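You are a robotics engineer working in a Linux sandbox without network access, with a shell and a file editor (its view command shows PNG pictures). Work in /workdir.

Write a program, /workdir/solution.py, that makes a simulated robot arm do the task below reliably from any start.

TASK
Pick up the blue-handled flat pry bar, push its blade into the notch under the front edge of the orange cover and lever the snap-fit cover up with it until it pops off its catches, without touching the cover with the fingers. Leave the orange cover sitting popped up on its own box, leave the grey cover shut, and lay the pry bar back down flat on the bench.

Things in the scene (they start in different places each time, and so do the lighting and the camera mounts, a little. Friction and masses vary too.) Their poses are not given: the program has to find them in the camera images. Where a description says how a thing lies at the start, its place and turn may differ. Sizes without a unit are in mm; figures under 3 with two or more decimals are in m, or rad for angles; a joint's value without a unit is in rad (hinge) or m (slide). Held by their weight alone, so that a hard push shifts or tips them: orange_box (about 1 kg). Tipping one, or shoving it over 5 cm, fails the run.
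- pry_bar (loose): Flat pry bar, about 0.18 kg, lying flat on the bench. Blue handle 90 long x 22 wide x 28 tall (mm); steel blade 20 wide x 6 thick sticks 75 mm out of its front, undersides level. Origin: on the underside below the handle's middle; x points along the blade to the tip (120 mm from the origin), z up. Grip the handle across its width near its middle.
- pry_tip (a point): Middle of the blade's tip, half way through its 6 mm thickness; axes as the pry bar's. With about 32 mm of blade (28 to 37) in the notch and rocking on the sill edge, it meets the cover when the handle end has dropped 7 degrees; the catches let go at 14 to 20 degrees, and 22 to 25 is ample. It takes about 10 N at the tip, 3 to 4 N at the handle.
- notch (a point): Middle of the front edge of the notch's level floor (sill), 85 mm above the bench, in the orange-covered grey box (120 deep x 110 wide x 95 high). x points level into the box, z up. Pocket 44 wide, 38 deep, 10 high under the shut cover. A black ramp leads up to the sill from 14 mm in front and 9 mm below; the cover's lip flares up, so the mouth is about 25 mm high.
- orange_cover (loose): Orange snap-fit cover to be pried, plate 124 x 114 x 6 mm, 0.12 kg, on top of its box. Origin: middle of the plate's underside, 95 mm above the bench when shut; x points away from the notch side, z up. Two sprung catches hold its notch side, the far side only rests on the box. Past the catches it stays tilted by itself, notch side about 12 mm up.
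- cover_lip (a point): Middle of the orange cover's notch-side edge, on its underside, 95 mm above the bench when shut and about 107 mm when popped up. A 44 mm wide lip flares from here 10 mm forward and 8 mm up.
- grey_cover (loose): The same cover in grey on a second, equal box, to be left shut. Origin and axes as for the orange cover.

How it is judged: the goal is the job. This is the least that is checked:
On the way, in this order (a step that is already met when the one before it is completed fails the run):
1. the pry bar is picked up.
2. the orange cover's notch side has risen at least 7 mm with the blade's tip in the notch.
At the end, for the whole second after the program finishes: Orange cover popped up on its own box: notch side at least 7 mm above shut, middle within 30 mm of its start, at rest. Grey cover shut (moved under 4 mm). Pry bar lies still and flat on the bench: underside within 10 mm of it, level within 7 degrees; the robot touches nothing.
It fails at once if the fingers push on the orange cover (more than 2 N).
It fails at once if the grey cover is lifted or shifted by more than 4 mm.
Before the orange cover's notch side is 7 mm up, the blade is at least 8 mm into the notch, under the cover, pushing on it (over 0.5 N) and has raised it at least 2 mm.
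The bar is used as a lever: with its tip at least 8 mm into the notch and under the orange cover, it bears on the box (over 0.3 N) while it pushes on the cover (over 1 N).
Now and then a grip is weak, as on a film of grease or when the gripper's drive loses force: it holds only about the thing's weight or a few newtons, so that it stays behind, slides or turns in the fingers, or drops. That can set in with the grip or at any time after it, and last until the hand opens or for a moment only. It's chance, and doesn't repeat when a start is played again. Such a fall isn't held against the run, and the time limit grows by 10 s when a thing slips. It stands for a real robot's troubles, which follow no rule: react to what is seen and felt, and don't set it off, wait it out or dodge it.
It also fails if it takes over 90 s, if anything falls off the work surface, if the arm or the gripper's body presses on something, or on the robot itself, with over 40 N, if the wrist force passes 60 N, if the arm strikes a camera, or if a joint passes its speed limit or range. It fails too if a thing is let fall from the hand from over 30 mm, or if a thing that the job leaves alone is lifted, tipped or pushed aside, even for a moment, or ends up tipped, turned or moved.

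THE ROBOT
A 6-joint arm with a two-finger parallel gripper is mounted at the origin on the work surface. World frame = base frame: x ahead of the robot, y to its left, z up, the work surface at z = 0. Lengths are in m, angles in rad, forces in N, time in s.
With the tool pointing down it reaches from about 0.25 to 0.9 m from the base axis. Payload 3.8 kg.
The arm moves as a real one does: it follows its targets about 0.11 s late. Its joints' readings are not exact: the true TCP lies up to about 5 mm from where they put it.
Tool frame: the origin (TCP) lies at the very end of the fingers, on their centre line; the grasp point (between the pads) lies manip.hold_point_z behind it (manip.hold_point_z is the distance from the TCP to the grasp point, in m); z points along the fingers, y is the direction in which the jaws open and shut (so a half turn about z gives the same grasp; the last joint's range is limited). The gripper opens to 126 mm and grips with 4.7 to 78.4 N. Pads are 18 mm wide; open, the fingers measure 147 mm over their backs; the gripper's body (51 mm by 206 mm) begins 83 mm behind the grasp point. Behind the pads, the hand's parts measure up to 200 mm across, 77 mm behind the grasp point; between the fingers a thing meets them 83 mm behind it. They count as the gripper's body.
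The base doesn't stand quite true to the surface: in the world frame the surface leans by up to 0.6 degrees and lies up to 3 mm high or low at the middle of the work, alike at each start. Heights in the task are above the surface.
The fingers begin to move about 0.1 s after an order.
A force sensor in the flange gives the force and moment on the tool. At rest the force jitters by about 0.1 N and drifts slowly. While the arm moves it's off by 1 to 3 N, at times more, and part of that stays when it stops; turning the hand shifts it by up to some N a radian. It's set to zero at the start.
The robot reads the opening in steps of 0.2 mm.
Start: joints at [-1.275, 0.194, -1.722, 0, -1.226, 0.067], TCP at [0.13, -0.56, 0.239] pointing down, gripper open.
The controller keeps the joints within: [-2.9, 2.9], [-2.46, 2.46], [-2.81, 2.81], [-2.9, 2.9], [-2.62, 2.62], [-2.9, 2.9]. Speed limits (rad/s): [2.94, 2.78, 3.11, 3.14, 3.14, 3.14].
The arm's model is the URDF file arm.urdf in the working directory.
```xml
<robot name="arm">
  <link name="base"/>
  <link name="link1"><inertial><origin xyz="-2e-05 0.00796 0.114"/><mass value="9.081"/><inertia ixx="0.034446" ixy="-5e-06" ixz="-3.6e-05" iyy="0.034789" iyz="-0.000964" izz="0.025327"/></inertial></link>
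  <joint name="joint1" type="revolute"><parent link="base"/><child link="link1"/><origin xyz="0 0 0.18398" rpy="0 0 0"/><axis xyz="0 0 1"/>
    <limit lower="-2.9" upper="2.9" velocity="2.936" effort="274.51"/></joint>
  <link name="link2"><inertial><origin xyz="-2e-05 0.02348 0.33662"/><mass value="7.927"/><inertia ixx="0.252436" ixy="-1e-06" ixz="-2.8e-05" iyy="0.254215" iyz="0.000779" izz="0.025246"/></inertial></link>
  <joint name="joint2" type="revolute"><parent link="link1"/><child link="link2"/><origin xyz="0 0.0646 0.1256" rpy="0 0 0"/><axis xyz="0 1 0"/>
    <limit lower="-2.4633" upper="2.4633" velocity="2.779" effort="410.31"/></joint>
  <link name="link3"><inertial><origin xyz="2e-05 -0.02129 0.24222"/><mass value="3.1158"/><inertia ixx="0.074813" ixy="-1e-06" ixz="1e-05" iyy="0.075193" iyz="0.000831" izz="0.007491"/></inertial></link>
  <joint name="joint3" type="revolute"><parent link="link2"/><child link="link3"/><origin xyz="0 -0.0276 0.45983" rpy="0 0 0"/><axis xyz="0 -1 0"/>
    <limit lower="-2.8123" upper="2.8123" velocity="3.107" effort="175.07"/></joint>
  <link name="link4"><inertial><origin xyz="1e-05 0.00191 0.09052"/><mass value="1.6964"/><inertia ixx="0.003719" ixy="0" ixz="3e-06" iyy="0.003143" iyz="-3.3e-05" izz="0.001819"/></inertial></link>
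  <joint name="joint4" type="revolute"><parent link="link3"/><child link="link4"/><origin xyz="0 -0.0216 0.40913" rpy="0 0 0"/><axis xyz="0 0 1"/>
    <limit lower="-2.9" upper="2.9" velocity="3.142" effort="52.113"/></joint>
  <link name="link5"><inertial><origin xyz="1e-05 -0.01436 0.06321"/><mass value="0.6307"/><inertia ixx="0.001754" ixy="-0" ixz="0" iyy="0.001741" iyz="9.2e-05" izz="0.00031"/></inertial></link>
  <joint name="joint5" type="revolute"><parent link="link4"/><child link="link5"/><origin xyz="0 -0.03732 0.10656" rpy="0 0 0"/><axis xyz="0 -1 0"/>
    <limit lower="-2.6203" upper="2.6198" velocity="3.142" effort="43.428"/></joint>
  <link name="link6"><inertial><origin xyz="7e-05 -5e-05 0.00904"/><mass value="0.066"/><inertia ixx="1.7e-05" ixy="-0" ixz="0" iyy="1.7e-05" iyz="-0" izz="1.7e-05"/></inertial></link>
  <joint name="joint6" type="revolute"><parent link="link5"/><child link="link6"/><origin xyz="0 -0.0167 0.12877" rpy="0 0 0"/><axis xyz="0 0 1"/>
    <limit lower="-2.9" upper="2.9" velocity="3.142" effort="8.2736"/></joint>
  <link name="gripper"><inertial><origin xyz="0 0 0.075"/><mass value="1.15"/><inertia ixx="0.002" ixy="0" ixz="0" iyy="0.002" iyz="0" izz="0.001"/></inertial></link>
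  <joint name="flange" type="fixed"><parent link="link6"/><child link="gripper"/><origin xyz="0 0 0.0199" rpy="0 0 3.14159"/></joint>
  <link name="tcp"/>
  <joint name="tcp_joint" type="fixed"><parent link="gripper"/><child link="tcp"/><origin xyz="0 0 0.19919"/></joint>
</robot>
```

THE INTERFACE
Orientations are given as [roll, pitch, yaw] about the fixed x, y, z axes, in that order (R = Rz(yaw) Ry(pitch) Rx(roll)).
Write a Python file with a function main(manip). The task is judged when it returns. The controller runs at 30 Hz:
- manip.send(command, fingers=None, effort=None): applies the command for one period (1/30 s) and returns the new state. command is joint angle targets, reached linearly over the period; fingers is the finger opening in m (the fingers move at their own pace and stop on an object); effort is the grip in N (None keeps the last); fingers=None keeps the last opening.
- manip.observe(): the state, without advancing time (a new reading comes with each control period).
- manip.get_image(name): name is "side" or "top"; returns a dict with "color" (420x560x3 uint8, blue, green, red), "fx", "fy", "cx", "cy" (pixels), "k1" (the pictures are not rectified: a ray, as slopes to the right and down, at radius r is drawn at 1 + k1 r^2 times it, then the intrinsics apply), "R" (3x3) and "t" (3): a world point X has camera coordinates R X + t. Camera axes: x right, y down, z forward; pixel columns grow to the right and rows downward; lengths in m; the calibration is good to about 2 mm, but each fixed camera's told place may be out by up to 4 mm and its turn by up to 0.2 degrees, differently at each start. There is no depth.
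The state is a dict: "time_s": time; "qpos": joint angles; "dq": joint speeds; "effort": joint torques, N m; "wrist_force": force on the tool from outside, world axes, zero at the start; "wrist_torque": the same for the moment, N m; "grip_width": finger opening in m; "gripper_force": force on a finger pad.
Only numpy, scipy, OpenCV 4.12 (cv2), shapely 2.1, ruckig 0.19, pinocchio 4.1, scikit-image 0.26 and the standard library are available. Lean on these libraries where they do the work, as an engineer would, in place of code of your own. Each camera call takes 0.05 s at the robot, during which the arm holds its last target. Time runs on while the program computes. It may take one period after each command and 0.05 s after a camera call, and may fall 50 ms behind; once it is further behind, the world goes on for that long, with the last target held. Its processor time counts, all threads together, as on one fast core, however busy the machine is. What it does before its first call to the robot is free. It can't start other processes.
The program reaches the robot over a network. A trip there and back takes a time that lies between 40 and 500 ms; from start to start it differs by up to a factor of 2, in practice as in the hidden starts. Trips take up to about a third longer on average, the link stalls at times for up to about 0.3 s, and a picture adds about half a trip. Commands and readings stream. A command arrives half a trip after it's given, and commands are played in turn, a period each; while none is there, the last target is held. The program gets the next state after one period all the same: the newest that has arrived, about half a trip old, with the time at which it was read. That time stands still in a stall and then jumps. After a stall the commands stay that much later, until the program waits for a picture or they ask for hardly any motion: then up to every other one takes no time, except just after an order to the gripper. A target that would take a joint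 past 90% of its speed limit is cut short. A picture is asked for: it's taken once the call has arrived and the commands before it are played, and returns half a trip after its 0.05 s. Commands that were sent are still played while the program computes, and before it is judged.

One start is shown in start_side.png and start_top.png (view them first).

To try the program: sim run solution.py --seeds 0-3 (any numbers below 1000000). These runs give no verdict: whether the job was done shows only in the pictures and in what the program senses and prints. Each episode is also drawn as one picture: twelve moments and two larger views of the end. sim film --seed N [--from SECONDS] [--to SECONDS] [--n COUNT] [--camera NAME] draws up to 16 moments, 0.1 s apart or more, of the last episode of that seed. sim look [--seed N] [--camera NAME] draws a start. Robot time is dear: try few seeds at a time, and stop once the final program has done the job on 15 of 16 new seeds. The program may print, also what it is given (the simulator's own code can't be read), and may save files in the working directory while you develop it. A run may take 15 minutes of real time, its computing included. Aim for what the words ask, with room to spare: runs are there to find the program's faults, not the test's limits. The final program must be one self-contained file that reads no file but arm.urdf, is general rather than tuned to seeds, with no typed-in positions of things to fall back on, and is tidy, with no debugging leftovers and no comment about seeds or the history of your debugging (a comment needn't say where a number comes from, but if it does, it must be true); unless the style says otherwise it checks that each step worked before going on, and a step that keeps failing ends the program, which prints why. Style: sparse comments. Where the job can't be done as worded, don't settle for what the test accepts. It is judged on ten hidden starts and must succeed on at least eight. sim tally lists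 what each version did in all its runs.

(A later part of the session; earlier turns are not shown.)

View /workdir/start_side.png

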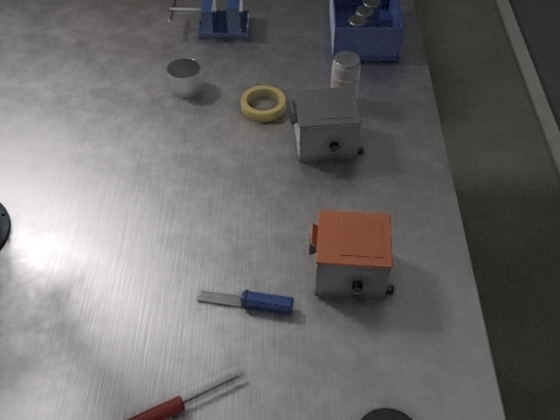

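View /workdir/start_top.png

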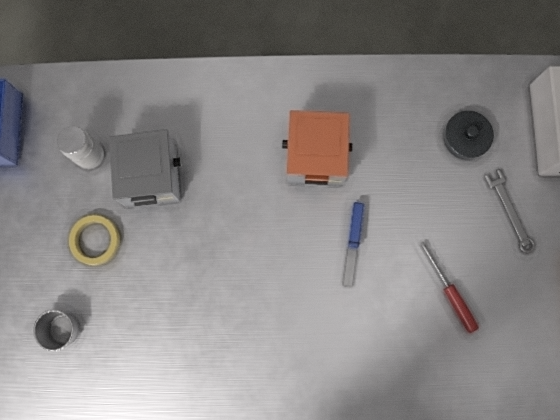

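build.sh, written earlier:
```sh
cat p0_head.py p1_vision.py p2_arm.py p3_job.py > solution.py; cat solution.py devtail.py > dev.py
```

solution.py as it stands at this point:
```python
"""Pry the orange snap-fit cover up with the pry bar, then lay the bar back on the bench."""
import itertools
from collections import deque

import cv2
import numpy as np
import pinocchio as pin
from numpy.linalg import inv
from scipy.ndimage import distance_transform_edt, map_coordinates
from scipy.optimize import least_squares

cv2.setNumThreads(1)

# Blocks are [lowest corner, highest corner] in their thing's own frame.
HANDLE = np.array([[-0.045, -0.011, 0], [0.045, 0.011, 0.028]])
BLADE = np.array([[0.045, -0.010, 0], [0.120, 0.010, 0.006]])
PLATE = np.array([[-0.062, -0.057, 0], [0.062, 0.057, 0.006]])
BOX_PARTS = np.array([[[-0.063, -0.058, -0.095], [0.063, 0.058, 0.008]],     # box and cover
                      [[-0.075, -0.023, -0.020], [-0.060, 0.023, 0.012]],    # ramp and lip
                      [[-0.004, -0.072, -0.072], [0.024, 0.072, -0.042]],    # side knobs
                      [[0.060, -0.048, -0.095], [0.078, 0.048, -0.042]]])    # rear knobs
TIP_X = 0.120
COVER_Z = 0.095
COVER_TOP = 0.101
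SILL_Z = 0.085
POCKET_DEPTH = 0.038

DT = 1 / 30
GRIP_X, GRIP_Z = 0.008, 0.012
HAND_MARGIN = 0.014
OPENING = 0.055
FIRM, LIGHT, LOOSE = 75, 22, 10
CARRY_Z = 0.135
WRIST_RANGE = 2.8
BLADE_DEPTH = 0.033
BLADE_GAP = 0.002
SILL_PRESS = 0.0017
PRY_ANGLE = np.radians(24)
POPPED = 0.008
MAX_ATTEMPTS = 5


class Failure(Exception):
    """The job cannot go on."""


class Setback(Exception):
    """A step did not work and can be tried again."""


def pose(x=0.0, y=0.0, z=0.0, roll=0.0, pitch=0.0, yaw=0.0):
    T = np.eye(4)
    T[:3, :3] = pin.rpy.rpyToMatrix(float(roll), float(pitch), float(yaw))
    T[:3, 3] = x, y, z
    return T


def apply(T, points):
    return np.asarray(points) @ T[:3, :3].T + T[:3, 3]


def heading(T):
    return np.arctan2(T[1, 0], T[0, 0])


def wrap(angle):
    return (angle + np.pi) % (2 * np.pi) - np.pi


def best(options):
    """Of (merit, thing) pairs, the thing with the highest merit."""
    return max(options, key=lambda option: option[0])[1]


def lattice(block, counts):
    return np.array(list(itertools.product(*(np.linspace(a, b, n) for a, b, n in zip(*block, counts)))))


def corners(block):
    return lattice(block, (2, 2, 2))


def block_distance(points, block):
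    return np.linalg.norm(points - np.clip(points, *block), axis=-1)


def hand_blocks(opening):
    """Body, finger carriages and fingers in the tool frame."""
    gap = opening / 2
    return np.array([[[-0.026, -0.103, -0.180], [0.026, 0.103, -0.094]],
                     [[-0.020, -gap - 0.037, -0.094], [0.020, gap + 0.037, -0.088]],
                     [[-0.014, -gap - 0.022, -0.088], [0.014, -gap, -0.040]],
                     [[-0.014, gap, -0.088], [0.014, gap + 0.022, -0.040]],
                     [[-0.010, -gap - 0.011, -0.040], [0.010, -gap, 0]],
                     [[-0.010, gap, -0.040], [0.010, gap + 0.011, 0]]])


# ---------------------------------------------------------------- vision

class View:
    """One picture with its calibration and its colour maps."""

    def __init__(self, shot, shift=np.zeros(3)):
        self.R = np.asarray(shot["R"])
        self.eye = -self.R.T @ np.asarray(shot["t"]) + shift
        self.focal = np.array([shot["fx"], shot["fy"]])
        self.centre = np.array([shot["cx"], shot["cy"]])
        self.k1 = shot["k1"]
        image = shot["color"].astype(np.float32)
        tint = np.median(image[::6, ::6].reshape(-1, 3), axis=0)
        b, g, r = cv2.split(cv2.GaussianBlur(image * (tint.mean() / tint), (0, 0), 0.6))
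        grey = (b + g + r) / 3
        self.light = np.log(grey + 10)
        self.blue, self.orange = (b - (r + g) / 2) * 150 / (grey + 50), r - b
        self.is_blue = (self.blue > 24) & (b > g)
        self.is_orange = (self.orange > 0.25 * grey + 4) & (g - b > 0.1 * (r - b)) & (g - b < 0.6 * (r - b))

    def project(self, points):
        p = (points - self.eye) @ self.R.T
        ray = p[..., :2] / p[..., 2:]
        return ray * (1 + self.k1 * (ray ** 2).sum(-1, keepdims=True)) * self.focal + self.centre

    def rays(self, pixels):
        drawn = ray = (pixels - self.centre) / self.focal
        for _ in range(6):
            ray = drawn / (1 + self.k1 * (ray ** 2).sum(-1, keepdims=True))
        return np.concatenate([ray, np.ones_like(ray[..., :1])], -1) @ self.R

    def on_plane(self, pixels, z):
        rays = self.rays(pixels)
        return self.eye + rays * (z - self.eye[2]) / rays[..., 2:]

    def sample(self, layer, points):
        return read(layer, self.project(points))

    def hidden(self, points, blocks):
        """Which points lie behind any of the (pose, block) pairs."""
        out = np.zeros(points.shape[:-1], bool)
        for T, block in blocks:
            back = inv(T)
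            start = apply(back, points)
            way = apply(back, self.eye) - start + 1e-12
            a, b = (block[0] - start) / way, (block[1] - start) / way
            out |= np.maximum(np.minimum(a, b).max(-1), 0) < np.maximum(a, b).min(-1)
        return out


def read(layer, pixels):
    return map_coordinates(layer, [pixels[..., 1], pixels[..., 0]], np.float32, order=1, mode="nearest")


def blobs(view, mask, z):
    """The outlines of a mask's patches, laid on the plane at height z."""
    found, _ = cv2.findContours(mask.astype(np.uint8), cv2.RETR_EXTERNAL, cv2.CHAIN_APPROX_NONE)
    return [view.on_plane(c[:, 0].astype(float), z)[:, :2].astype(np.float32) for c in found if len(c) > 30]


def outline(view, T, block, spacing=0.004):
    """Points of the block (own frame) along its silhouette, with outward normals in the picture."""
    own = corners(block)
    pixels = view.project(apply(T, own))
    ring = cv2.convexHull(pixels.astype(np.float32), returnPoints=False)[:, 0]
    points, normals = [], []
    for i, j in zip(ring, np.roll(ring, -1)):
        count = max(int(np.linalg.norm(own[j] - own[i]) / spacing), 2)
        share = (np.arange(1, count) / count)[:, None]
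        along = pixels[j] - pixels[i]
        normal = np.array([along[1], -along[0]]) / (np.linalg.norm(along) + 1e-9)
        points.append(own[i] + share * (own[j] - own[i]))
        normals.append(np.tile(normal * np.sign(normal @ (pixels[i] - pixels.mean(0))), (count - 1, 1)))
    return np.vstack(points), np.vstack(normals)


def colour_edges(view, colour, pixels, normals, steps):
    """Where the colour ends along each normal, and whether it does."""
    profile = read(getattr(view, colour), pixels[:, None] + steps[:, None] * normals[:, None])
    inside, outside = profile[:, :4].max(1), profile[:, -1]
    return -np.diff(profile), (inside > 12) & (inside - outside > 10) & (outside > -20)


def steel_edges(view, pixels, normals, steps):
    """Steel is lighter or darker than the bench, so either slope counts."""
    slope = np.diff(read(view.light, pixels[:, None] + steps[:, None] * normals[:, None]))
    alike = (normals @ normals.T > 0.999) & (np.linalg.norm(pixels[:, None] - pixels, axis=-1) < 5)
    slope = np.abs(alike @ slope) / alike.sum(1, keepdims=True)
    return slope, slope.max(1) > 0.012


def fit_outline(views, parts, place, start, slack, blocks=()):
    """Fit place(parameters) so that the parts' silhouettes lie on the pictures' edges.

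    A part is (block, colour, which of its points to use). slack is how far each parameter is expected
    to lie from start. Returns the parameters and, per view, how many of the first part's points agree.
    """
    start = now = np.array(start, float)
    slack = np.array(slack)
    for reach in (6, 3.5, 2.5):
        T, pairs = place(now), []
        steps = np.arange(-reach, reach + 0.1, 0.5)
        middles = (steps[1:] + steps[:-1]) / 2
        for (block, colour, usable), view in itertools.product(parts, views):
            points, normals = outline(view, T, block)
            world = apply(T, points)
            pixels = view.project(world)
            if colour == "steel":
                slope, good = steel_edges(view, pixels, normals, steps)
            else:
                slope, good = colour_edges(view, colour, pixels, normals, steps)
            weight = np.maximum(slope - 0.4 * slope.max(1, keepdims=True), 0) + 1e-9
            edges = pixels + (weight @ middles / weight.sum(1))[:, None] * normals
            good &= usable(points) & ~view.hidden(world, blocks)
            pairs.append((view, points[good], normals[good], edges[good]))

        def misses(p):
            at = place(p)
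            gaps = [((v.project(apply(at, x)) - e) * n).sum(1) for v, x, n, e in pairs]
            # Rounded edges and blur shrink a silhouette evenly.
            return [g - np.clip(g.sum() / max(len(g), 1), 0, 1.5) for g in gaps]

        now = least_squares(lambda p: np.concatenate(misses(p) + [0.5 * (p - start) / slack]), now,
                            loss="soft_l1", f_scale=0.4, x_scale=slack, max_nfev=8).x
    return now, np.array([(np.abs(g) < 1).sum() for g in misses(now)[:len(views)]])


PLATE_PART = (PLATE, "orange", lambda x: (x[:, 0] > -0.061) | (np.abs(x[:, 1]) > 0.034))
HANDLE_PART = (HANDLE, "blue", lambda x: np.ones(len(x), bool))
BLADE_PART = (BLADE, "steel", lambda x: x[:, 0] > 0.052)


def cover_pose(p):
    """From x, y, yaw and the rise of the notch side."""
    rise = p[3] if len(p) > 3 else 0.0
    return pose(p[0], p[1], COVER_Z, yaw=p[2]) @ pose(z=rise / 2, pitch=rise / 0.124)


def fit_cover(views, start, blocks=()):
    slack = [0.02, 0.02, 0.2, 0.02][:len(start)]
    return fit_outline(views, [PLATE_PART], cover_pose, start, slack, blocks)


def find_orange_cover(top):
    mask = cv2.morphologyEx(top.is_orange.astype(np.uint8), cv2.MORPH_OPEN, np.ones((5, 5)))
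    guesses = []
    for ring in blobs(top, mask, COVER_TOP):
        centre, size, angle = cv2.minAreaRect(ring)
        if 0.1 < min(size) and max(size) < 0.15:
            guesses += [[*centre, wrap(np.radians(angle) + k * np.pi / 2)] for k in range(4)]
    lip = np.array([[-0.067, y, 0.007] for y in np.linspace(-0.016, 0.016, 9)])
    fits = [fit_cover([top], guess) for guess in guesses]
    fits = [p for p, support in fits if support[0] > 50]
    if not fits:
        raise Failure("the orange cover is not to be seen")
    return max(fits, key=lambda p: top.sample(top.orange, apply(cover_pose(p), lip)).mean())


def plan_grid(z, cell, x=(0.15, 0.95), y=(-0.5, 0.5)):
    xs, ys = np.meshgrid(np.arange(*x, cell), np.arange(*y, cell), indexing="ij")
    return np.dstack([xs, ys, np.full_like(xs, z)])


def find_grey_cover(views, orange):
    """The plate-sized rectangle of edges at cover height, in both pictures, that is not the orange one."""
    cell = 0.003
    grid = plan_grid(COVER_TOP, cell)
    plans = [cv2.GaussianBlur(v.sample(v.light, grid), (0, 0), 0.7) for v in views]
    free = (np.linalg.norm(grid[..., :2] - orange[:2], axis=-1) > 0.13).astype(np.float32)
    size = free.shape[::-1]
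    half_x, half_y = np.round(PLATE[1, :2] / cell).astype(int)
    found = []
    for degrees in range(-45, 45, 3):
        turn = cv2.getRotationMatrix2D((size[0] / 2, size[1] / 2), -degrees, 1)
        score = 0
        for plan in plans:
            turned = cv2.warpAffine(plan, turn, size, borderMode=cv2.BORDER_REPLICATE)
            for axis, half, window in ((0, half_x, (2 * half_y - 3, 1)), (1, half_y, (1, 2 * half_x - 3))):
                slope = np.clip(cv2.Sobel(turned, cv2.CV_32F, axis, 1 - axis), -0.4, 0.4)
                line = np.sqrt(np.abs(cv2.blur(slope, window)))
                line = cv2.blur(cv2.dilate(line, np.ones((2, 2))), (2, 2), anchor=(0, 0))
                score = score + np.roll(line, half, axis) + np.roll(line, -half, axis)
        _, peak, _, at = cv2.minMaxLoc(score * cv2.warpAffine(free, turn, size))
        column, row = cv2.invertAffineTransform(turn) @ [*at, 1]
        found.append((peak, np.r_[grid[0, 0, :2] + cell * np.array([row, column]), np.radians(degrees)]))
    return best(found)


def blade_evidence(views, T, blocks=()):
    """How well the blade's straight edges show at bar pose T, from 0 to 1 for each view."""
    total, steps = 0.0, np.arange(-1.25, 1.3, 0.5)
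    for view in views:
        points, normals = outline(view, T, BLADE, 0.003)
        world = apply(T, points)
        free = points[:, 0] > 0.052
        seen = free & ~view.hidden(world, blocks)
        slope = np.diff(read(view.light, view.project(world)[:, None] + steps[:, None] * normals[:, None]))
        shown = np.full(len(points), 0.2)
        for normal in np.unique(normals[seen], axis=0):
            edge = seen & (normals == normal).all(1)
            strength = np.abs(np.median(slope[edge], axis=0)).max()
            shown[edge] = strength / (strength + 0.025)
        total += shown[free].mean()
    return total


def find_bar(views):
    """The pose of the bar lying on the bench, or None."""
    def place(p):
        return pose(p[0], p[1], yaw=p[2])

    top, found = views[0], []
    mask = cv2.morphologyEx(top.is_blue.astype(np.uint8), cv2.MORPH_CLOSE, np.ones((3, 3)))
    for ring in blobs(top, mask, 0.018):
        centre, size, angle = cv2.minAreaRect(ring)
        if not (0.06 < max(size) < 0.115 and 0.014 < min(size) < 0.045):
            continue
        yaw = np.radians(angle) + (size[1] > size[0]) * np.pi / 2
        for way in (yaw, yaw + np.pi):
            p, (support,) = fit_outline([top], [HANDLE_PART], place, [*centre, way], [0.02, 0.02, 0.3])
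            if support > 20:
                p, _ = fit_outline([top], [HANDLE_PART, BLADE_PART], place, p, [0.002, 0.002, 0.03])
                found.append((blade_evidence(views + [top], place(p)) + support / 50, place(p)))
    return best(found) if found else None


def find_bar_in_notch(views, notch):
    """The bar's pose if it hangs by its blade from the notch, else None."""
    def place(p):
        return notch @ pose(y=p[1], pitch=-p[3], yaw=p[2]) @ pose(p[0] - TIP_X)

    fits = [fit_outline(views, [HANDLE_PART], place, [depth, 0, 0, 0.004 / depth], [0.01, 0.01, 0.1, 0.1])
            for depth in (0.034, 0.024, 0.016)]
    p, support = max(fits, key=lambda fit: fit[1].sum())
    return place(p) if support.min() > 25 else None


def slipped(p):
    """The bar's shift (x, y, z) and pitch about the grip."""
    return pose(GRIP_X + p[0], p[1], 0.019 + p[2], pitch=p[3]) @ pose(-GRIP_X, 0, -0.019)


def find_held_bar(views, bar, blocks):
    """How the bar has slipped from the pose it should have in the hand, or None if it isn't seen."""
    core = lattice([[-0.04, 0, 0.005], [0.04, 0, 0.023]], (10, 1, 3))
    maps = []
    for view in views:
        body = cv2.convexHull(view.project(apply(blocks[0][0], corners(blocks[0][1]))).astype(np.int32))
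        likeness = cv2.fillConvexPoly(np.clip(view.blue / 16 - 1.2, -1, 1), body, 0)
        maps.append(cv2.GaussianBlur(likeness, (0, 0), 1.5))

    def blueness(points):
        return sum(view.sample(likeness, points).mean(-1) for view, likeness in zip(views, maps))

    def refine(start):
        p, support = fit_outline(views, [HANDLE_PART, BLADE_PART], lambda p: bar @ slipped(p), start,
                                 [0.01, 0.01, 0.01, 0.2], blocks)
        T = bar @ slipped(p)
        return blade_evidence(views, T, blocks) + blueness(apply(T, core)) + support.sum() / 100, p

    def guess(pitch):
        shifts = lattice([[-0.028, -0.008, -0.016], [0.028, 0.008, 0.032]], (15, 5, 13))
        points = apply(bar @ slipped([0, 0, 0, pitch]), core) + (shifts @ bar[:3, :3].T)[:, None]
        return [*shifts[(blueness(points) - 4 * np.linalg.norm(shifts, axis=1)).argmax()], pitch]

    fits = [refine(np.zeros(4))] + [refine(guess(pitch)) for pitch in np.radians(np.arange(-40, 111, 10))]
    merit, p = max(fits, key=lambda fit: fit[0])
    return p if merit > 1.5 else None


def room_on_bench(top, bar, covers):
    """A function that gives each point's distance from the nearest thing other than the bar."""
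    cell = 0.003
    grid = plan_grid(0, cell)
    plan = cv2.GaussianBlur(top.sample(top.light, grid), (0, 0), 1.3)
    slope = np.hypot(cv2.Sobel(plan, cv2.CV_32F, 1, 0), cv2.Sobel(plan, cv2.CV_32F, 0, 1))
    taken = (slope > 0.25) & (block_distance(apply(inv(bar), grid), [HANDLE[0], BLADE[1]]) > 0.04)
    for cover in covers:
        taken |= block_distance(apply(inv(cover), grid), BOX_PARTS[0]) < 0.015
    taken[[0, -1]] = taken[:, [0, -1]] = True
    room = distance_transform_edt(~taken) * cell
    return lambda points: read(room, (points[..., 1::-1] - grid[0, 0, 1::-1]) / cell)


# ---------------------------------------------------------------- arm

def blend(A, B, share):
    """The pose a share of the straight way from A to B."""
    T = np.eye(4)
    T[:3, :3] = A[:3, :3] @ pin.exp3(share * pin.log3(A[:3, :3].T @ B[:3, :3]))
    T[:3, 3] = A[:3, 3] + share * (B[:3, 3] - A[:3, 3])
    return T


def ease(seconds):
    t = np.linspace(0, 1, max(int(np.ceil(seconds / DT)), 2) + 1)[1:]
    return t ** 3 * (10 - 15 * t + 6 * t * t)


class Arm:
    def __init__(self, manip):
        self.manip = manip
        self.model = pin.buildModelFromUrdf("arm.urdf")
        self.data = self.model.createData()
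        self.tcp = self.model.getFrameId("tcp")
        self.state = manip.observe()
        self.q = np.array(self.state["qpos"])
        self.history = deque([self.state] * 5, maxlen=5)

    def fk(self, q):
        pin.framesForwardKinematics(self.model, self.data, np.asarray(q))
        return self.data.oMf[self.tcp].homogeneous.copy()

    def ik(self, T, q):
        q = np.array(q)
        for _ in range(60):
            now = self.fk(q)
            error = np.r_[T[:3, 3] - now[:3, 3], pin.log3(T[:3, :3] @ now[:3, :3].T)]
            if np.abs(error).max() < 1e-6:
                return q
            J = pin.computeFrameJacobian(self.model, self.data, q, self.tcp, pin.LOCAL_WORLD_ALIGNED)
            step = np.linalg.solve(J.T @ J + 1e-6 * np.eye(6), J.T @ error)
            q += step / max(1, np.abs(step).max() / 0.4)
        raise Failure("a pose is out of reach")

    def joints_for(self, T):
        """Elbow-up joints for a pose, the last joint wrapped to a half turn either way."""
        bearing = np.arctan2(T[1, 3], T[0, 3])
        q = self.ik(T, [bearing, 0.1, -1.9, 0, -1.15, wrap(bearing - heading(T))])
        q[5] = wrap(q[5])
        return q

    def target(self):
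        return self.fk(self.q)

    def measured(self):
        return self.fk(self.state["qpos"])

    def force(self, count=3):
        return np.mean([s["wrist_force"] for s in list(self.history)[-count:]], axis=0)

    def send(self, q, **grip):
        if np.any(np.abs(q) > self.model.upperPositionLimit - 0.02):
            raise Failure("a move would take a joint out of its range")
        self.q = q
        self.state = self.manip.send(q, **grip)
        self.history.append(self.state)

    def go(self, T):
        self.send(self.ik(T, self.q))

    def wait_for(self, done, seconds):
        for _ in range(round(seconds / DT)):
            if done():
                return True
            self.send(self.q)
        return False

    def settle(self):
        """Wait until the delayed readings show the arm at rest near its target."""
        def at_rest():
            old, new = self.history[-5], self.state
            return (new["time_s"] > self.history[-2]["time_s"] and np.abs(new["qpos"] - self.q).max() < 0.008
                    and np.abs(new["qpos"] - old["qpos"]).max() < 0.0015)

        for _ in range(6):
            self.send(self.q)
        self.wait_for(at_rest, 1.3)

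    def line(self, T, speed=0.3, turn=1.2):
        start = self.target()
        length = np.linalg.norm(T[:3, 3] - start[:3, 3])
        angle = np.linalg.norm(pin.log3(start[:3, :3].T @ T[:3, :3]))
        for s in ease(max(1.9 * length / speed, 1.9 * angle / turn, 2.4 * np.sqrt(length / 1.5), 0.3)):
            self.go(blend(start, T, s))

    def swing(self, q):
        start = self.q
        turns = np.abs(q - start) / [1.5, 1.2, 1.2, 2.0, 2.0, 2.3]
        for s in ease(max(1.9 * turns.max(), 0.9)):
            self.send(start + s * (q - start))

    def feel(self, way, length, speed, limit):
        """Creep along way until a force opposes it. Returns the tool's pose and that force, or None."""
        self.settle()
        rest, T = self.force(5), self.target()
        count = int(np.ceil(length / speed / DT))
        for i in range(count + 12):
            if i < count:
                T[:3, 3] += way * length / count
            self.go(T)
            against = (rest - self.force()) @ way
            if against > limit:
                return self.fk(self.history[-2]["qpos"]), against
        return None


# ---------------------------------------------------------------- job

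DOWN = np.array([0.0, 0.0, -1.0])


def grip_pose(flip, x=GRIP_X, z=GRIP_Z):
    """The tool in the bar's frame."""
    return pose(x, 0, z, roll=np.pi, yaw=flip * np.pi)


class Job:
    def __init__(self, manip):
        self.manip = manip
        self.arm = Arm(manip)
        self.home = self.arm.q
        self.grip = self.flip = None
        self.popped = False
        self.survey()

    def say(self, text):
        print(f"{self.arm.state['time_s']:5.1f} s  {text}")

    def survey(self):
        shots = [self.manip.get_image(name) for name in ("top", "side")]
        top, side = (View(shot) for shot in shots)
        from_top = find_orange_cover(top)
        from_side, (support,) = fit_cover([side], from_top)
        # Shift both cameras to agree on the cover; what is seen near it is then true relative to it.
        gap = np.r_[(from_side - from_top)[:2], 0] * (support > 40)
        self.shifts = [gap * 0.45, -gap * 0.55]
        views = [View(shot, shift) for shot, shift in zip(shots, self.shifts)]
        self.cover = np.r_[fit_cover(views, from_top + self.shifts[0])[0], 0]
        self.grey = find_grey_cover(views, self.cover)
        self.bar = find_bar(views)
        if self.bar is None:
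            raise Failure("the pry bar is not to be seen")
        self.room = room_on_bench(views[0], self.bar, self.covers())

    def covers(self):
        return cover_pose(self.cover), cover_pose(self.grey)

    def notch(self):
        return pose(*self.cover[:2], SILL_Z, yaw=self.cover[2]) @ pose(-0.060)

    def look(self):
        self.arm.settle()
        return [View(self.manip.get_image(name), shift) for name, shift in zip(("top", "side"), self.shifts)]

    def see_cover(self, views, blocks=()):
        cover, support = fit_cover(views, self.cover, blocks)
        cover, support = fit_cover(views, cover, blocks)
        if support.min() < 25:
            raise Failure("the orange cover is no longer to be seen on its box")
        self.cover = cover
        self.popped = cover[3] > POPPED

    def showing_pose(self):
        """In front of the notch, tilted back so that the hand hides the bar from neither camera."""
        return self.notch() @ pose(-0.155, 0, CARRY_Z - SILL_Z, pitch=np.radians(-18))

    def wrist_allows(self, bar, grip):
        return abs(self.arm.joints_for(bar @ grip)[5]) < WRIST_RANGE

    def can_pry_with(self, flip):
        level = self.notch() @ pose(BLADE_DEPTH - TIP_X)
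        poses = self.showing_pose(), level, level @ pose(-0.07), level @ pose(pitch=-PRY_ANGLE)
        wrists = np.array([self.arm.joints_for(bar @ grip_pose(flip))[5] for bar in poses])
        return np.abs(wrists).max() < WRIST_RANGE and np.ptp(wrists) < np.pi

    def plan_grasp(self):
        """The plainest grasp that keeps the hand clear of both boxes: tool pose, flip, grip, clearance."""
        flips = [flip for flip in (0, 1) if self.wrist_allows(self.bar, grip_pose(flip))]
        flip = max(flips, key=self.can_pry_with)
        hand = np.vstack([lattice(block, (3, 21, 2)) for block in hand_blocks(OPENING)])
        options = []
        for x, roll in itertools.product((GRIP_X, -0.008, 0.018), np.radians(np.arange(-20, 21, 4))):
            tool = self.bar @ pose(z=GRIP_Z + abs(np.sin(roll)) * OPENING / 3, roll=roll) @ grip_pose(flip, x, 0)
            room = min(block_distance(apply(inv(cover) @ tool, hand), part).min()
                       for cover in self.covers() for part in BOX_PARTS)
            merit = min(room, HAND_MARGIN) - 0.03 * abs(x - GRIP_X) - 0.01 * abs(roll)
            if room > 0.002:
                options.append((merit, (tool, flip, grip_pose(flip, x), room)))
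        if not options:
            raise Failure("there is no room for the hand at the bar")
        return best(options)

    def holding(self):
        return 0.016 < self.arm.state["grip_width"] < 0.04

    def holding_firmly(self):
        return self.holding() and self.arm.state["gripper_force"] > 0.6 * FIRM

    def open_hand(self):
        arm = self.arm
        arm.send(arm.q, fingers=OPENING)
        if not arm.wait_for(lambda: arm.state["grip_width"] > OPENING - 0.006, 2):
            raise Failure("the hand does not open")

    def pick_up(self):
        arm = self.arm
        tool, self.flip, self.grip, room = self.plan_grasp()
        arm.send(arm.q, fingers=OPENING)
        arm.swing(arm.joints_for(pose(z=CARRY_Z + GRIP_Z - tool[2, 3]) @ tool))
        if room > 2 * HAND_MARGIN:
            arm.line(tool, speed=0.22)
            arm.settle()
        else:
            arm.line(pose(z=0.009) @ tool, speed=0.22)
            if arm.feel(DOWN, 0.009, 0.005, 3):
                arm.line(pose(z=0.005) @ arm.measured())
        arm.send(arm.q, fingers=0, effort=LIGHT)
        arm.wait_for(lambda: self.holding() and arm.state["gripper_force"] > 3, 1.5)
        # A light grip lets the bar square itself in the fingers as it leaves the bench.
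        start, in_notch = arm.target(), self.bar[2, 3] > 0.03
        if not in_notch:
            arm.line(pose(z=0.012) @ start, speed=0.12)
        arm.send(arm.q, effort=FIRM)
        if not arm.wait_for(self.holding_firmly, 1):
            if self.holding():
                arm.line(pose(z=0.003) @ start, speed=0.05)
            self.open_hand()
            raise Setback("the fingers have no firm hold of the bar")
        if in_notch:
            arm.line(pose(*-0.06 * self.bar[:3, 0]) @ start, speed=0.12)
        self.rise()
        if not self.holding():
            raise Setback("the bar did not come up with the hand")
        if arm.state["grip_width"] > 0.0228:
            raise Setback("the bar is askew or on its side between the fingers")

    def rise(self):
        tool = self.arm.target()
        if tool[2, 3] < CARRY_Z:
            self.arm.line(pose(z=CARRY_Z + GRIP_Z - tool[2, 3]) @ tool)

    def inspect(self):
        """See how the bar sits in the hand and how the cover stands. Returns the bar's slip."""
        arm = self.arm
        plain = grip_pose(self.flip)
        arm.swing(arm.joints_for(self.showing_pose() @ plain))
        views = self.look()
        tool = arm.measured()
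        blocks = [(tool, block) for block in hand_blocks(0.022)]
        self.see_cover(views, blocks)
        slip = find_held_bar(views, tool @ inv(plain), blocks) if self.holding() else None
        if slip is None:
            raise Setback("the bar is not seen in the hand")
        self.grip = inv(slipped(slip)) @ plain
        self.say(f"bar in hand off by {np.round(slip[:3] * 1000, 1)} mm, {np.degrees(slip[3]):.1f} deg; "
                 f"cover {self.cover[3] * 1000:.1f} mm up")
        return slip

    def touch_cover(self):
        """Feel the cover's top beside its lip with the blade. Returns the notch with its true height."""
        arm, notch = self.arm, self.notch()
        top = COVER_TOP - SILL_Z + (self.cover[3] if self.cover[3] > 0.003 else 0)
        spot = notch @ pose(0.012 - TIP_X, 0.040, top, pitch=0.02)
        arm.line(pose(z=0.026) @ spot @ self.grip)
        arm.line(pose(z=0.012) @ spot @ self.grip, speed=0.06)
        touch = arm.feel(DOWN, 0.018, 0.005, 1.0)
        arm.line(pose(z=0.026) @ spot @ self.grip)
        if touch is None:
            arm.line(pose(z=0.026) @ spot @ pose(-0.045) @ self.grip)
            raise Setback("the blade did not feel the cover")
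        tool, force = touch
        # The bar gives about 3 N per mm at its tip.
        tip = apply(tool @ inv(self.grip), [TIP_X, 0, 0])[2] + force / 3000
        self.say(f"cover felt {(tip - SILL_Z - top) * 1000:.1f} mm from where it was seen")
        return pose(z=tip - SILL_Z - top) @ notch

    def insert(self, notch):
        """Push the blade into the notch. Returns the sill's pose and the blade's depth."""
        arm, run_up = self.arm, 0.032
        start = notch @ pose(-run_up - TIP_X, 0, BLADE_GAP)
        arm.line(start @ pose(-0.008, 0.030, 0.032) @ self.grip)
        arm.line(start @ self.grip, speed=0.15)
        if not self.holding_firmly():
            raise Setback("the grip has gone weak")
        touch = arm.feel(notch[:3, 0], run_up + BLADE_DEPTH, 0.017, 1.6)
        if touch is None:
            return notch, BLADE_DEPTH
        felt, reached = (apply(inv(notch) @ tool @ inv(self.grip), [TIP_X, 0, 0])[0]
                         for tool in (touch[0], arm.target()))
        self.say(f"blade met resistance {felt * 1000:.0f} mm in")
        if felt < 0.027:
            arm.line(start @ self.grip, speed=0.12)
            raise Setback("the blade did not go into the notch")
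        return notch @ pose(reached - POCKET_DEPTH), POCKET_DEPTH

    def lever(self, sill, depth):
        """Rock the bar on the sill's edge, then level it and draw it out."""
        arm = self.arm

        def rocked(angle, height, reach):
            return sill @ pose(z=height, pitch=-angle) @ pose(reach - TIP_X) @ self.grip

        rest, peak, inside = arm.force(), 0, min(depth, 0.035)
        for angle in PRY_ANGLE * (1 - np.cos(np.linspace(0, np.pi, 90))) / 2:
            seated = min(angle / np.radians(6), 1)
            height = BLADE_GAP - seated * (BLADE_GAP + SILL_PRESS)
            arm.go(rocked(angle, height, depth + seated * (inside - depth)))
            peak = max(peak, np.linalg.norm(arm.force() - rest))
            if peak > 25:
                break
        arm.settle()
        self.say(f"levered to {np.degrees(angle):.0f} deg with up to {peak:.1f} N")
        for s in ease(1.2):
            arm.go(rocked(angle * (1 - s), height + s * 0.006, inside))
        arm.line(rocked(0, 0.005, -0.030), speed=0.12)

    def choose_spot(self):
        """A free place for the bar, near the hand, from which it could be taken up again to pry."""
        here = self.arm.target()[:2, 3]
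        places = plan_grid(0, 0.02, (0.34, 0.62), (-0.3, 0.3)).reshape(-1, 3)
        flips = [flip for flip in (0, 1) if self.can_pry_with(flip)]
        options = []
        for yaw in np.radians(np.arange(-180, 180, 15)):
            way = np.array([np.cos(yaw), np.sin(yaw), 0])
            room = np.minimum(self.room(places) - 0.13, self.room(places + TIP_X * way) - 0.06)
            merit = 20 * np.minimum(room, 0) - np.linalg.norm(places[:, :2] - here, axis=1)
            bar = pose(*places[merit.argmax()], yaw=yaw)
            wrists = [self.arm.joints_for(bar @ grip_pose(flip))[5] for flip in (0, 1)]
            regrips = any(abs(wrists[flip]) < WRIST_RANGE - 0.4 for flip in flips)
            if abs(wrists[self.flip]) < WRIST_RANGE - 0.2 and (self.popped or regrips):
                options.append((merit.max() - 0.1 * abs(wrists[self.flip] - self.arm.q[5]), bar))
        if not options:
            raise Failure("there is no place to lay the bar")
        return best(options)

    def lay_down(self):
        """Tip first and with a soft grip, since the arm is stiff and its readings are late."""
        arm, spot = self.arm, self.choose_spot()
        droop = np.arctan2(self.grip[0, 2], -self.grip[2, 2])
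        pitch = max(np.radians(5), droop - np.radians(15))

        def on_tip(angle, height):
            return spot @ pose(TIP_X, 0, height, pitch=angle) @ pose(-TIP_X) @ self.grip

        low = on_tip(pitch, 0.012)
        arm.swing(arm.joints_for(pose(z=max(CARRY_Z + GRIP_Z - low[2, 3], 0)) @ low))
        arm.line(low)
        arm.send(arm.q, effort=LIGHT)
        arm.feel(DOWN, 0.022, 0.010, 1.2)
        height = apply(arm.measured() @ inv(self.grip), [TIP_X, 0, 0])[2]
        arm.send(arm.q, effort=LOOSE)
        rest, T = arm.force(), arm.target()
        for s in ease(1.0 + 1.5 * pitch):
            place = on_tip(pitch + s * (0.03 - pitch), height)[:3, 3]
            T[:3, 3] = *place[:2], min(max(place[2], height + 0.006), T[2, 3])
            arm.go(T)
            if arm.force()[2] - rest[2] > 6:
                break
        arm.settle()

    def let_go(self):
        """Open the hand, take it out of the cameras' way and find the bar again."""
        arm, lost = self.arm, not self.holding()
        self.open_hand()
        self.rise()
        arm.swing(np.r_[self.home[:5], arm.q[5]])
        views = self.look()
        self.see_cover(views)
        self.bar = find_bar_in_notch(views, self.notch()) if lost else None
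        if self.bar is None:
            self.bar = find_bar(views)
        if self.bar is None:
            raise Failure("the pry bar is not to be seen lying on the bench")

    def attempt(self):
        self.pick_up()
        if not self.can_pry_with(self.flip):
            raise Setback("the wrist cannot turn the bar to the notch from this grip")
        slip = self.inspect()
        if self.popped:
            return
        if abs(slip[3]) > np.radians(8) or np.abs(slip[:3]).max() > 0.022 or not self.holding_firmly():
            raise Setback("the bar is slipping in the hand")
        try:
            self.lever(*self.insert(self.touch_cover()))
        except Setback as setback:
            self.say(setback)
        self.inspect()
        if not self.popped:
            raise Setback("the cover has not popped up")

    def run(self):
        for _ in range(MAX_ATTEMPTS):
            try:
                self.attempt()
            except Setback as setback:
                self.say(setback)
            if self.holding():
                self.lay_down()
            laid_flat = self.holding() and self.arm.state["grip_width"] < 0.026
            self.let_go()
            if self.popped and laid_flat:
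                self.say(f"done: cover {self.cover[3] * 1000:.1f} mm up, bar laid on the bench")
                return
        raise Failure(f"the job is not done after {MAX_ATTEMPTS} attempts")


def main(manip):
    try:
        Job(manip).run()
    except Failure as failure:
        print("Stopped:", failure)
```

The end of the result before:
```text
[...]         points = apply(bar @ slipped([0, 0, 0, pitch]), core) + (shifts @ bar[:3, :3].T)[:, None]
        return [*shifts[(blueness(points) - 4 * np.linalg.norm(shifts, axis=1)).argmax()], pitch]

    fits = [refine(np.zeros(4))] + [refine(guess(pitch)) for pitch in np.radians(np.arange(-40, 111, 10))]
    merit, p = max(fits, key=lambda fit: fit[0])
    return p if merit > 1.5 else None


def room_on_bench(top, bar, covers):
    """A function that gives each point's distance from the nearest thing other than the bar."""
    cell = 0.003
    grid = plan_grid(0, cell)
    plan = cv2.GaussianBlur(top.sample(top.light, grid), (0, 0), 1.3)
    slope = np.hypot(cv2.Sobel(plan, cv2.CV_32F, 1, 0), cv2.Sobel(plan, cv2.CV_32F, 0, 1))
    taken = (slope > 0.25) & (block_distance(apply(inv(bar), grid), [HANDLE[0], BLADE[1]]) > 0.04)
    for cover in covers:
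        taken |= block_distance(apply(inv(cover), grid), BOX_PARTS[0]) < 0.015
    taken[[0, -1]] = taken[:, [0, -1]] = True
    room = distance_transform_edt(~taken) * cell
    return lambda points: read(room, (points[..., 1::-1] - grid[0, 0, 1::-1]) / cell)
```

```bash
cd /workdir; python3 - <<'E'
s=open('p2_arm.py').read()
s=s.replace("def feel(self, way, length, speed, limit):","def feel(self, way, length, speed, limit, may_go=lambda: True):").replace('''        for i in range(count + 12):
''','''        for i in range(count + 12):
            if not may_go():
                break
''')
open('p2_arm.py','w').write(s)
s=open('p3_job.py').read()
s=s.replace('''        arm.line(low)
        arm.send(arm.q, effort=LIGHT)
        arm.feel(DOWN, 0.022, 0.010, 1.2)
''','''        if self.holding():
            arm.line(low)
            arm.send(arm.q, effort=LIGHT)
            arm.feel(DOWN, 0.022, 0.010, 1.2, self.holding)
        if not self.holding():
            self.say("the bar has dropped")
            return
''').replace("0.018, 0.005, 1.0)","0.018, 0.005, 1.0, self.holding)").replace("if peak > 25:","if peak > 25 or not self.holding():").replace("support.min() < 25","support.min() < 15")
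s=s.replace("so that the hand hides the bar from neither camera","so that both cameras see the blade")
s=s.replace('''        cover, support = fit_cover(views, self.cover, blocks)
''','''        cover, _ = fit_cover(views, self.cover, blocks)
''').replace('''"""Tip first and with a soft grip''','''"""Tip first and with a light grip''')
open('p3_job.py','w').write(s)
s=open('p1_vision.py').read()
s=s.replace('''    """Where the colour ends along each normal, and whether it does."""''','''    """The colour's fall along each normal, and whether it ends there."""''')
open('p1_vision.py','w').write(s)
s=open('p0_head.py').read()
s=s.replace("FIRM, LIGHT, LOOSE = 75, 22, 10","FIRM, LIGHT, LOOSE = 75, 22, 10  # grip, N").replace("SILL_PRESS = 0.0017","SILL_PRESS = 0.0017  # pivot this far below the sill, so that the blade bears on it")
open('p0_head.py','w').write(s)
E
sh build.sh; sim run solution.py --seeds 200-207
```

```text
seed 200: ran (38.58 s, 1.13 s of it while the program computed)
  peaks (forces smoothed over 0.04 s; joint_speed as a share of its limit): {'wrist_N': 3.79, 'joint_speed': 0.53}
  printed:
      7.8 s  bar in hand off by [-6.6 -2.2 -2.4] mm, -2.2 deg; cover -0.1 mm up
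     12.3 s  cover felt 5.2 mm from where it was seen
     21.7 s  levered to 24 deg with up to 2.5 N
     25.4 s  bar in hand off by [-6.1 -0.4 -3.1] mm, 0.7 deg; cover 11.0 mm up
     36.4 s  done: cover 11.1 mm up, bar laid on the bench
seed 201: ran (39.15 s, 1.15 s of it while the program computed)
  peaks (forces smoothed over 0.04 s; joint_speed as a share of its limit): {'wrist_N': 6.14, 'joint_speed': 0.7}
  printed:
      8.1 s  bar in hand off by [-4.9  3.  -4.1] mm, -1.1 deg; cover -0.2 mm up
     13.4 s  cover felt 1.1 mm from where it was seen
     22.7 s  levered to 24 deg with up to 7.0 N
     26.4 s  bar in hand off by [-5.4  2.  -5.8] mm, -0.5 deg; cover 10.9 mm up
     36.9 s  done: cover 10.8 mm up, bar laid on the bench
seed 202: ran (40.62 s, 1.16 s of it while the program computed)
  peaks (forces smoothed over 0.04 s; joint_speed as a share of its limit): {'wrist_N': 4.19, 'joint_speed': 0.69}
  printed:
     10.5 s  bar in hand off by [15.5  0.4 -1.6] mm, 0.5 deg; cover -0.2 mm up
     15.6 s  cover felt 1.5 mm from where it was seen
     24.9 s  levered to 24 deg with up to 5.3 N
     28.4 s  bar in hand off by [15.6  0.2 -3.3] mm, 0.2 deg; cover 11.0 mm up
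     38.5 s  done: cover 11.2 mm up, bar laid on the bench
seed 203: ran (40.4 s, 1.13 s of it while the program computed)
  peaks (forces smoothed over 0.04 s; joint_speed as a share of its limit): {'wrist_N': 4.97, 'joint_speed': 0.5}
  printed:
      8.4 s  bar in hand off by [-0.7  2.8 -0.6] mm, 0.1 deg; cover -0.2 mm up
     14.3 s  cover felt 1.1 mm from where it was seen
     23.7 s  levered to 24 deg with up to 6.8 N
     27.4 s  bar in hand off by [-0.3  1.2 -0.7] mm, -0.5 deg; cover 10.6 mm up
     38.0 s  done: cover 10.9 mm up, bar laid on the bench
seed 204: ran (37.68 s, 1.12 s of it while the program computed)
  peaks (forces smoothed over 0.04 s; joint_speed as a share of its limit): {'wrist_N': 5.82, 'joint_speed': 0.71}
  printed:
      8.7 s  bar in hand off by [ 1.1 -4.1  0.1] mm, -1.3 deg; cover -0.3 mm up
     13.2 s  cover felt 4.2 mm from where it was seen
     22.2 s  levered to 24 deg with up to 6.0 N
     25.9 s  bar in hand off by [ 0.4 -3.8 -1.4] mm, -1.2 deg; cover 12.5 mm up
     35.7 s  done: cover 12.6 mm up, bar laid on the bench
seed 205: ran (38.48 s, 1.14 s of it while the program computed)
  peaks (forces smoothed over 0.04 s; joint_speed as a share of its limit): {'wrist_N': 6.02, 'joint_speed': 0.61}
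  printed:
      8.1 s  bar in hand off by [-2.3 -0.7  0.9] mm, -0.3 deg; cover 0.0 mm up
     13.1 s  cover felt 2.0 mm from where it was seen
     22.4 s  levered to 24 deg with up to 6.2 N
     26.1 s  bar in hand off by [-3.2 -1.  -1. ] mm, -0.1 deg; cover 11.0 mm up
     36.3 s  done: cover 11.1 mm up, bar laid on the bench
seed 206: ran (37.14 s, 1.12 s of it while the program computed)
  peaks (forces smoothed over 0.04 s; joint_speed as a share of its limit): {'wrist_N': 6.81, 'joint_speed': 0.5}
  printed:
      7.3 s  bar in hand off by [-1.8 -1.6 -1. ] mm, 1.2 deg; cover -0.3 mm up
     12.7 s  cover felt 0.2 mm from where it was seen
     21.8 s  levered to 24 deg with up to 8.4 N
     25.4 s  bar in hand off by [-1.9 -1.8 -1.7] mm, -0.9 deg; cover 11.0 mm up
     35.2 s  done: cover 11.1 mm up, bar laid on the bench
seed 207: ran (38.78 s, 1.17 s of it while the program computed)
  peaks (forces smoothed over 0.04 s; joint_speed as a share of its limit): {'wrist_N': 4.75, 'joint_speed': 0.71}
  printed:
      9.2 s  bar in hand off by [-12.6   0.9   0.8] mm, -1.3 deg; cover 0.1 mm up
     13.5 s  cover felt 7.1 mm from where it was seen
     22.7 s  levered to 24 deg with up to 3.1 N
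     26.4 s  bar in hand off by [-13.1   0.6  -0.9] mm, -0.8 deg; cover 11.2 mm up
     36.5 s  done: cover 11.2 mm up, bar laid on the bench
seed 200 drawn, picture: /workdir/pics/film_47_200.png
seed 201 drawn, picture: /workdir/pics/film_47_201.png
seed 202 drawn, picture: /workdir/pics/film_47_202.png
seed 203 drawn, picture: /workdir/pics/film_47_203.png
seed 204 drawn, picture: /workdir/pics/film_47_204.png
seed 205 drawn, picture: /workdir/pics/film_47_205.png
seed 206 drawn, picture: /workdir/pics/film_47_206.png
seed 207 drawn, picture: /workdir/pics/film_47_207.png
8 run
```

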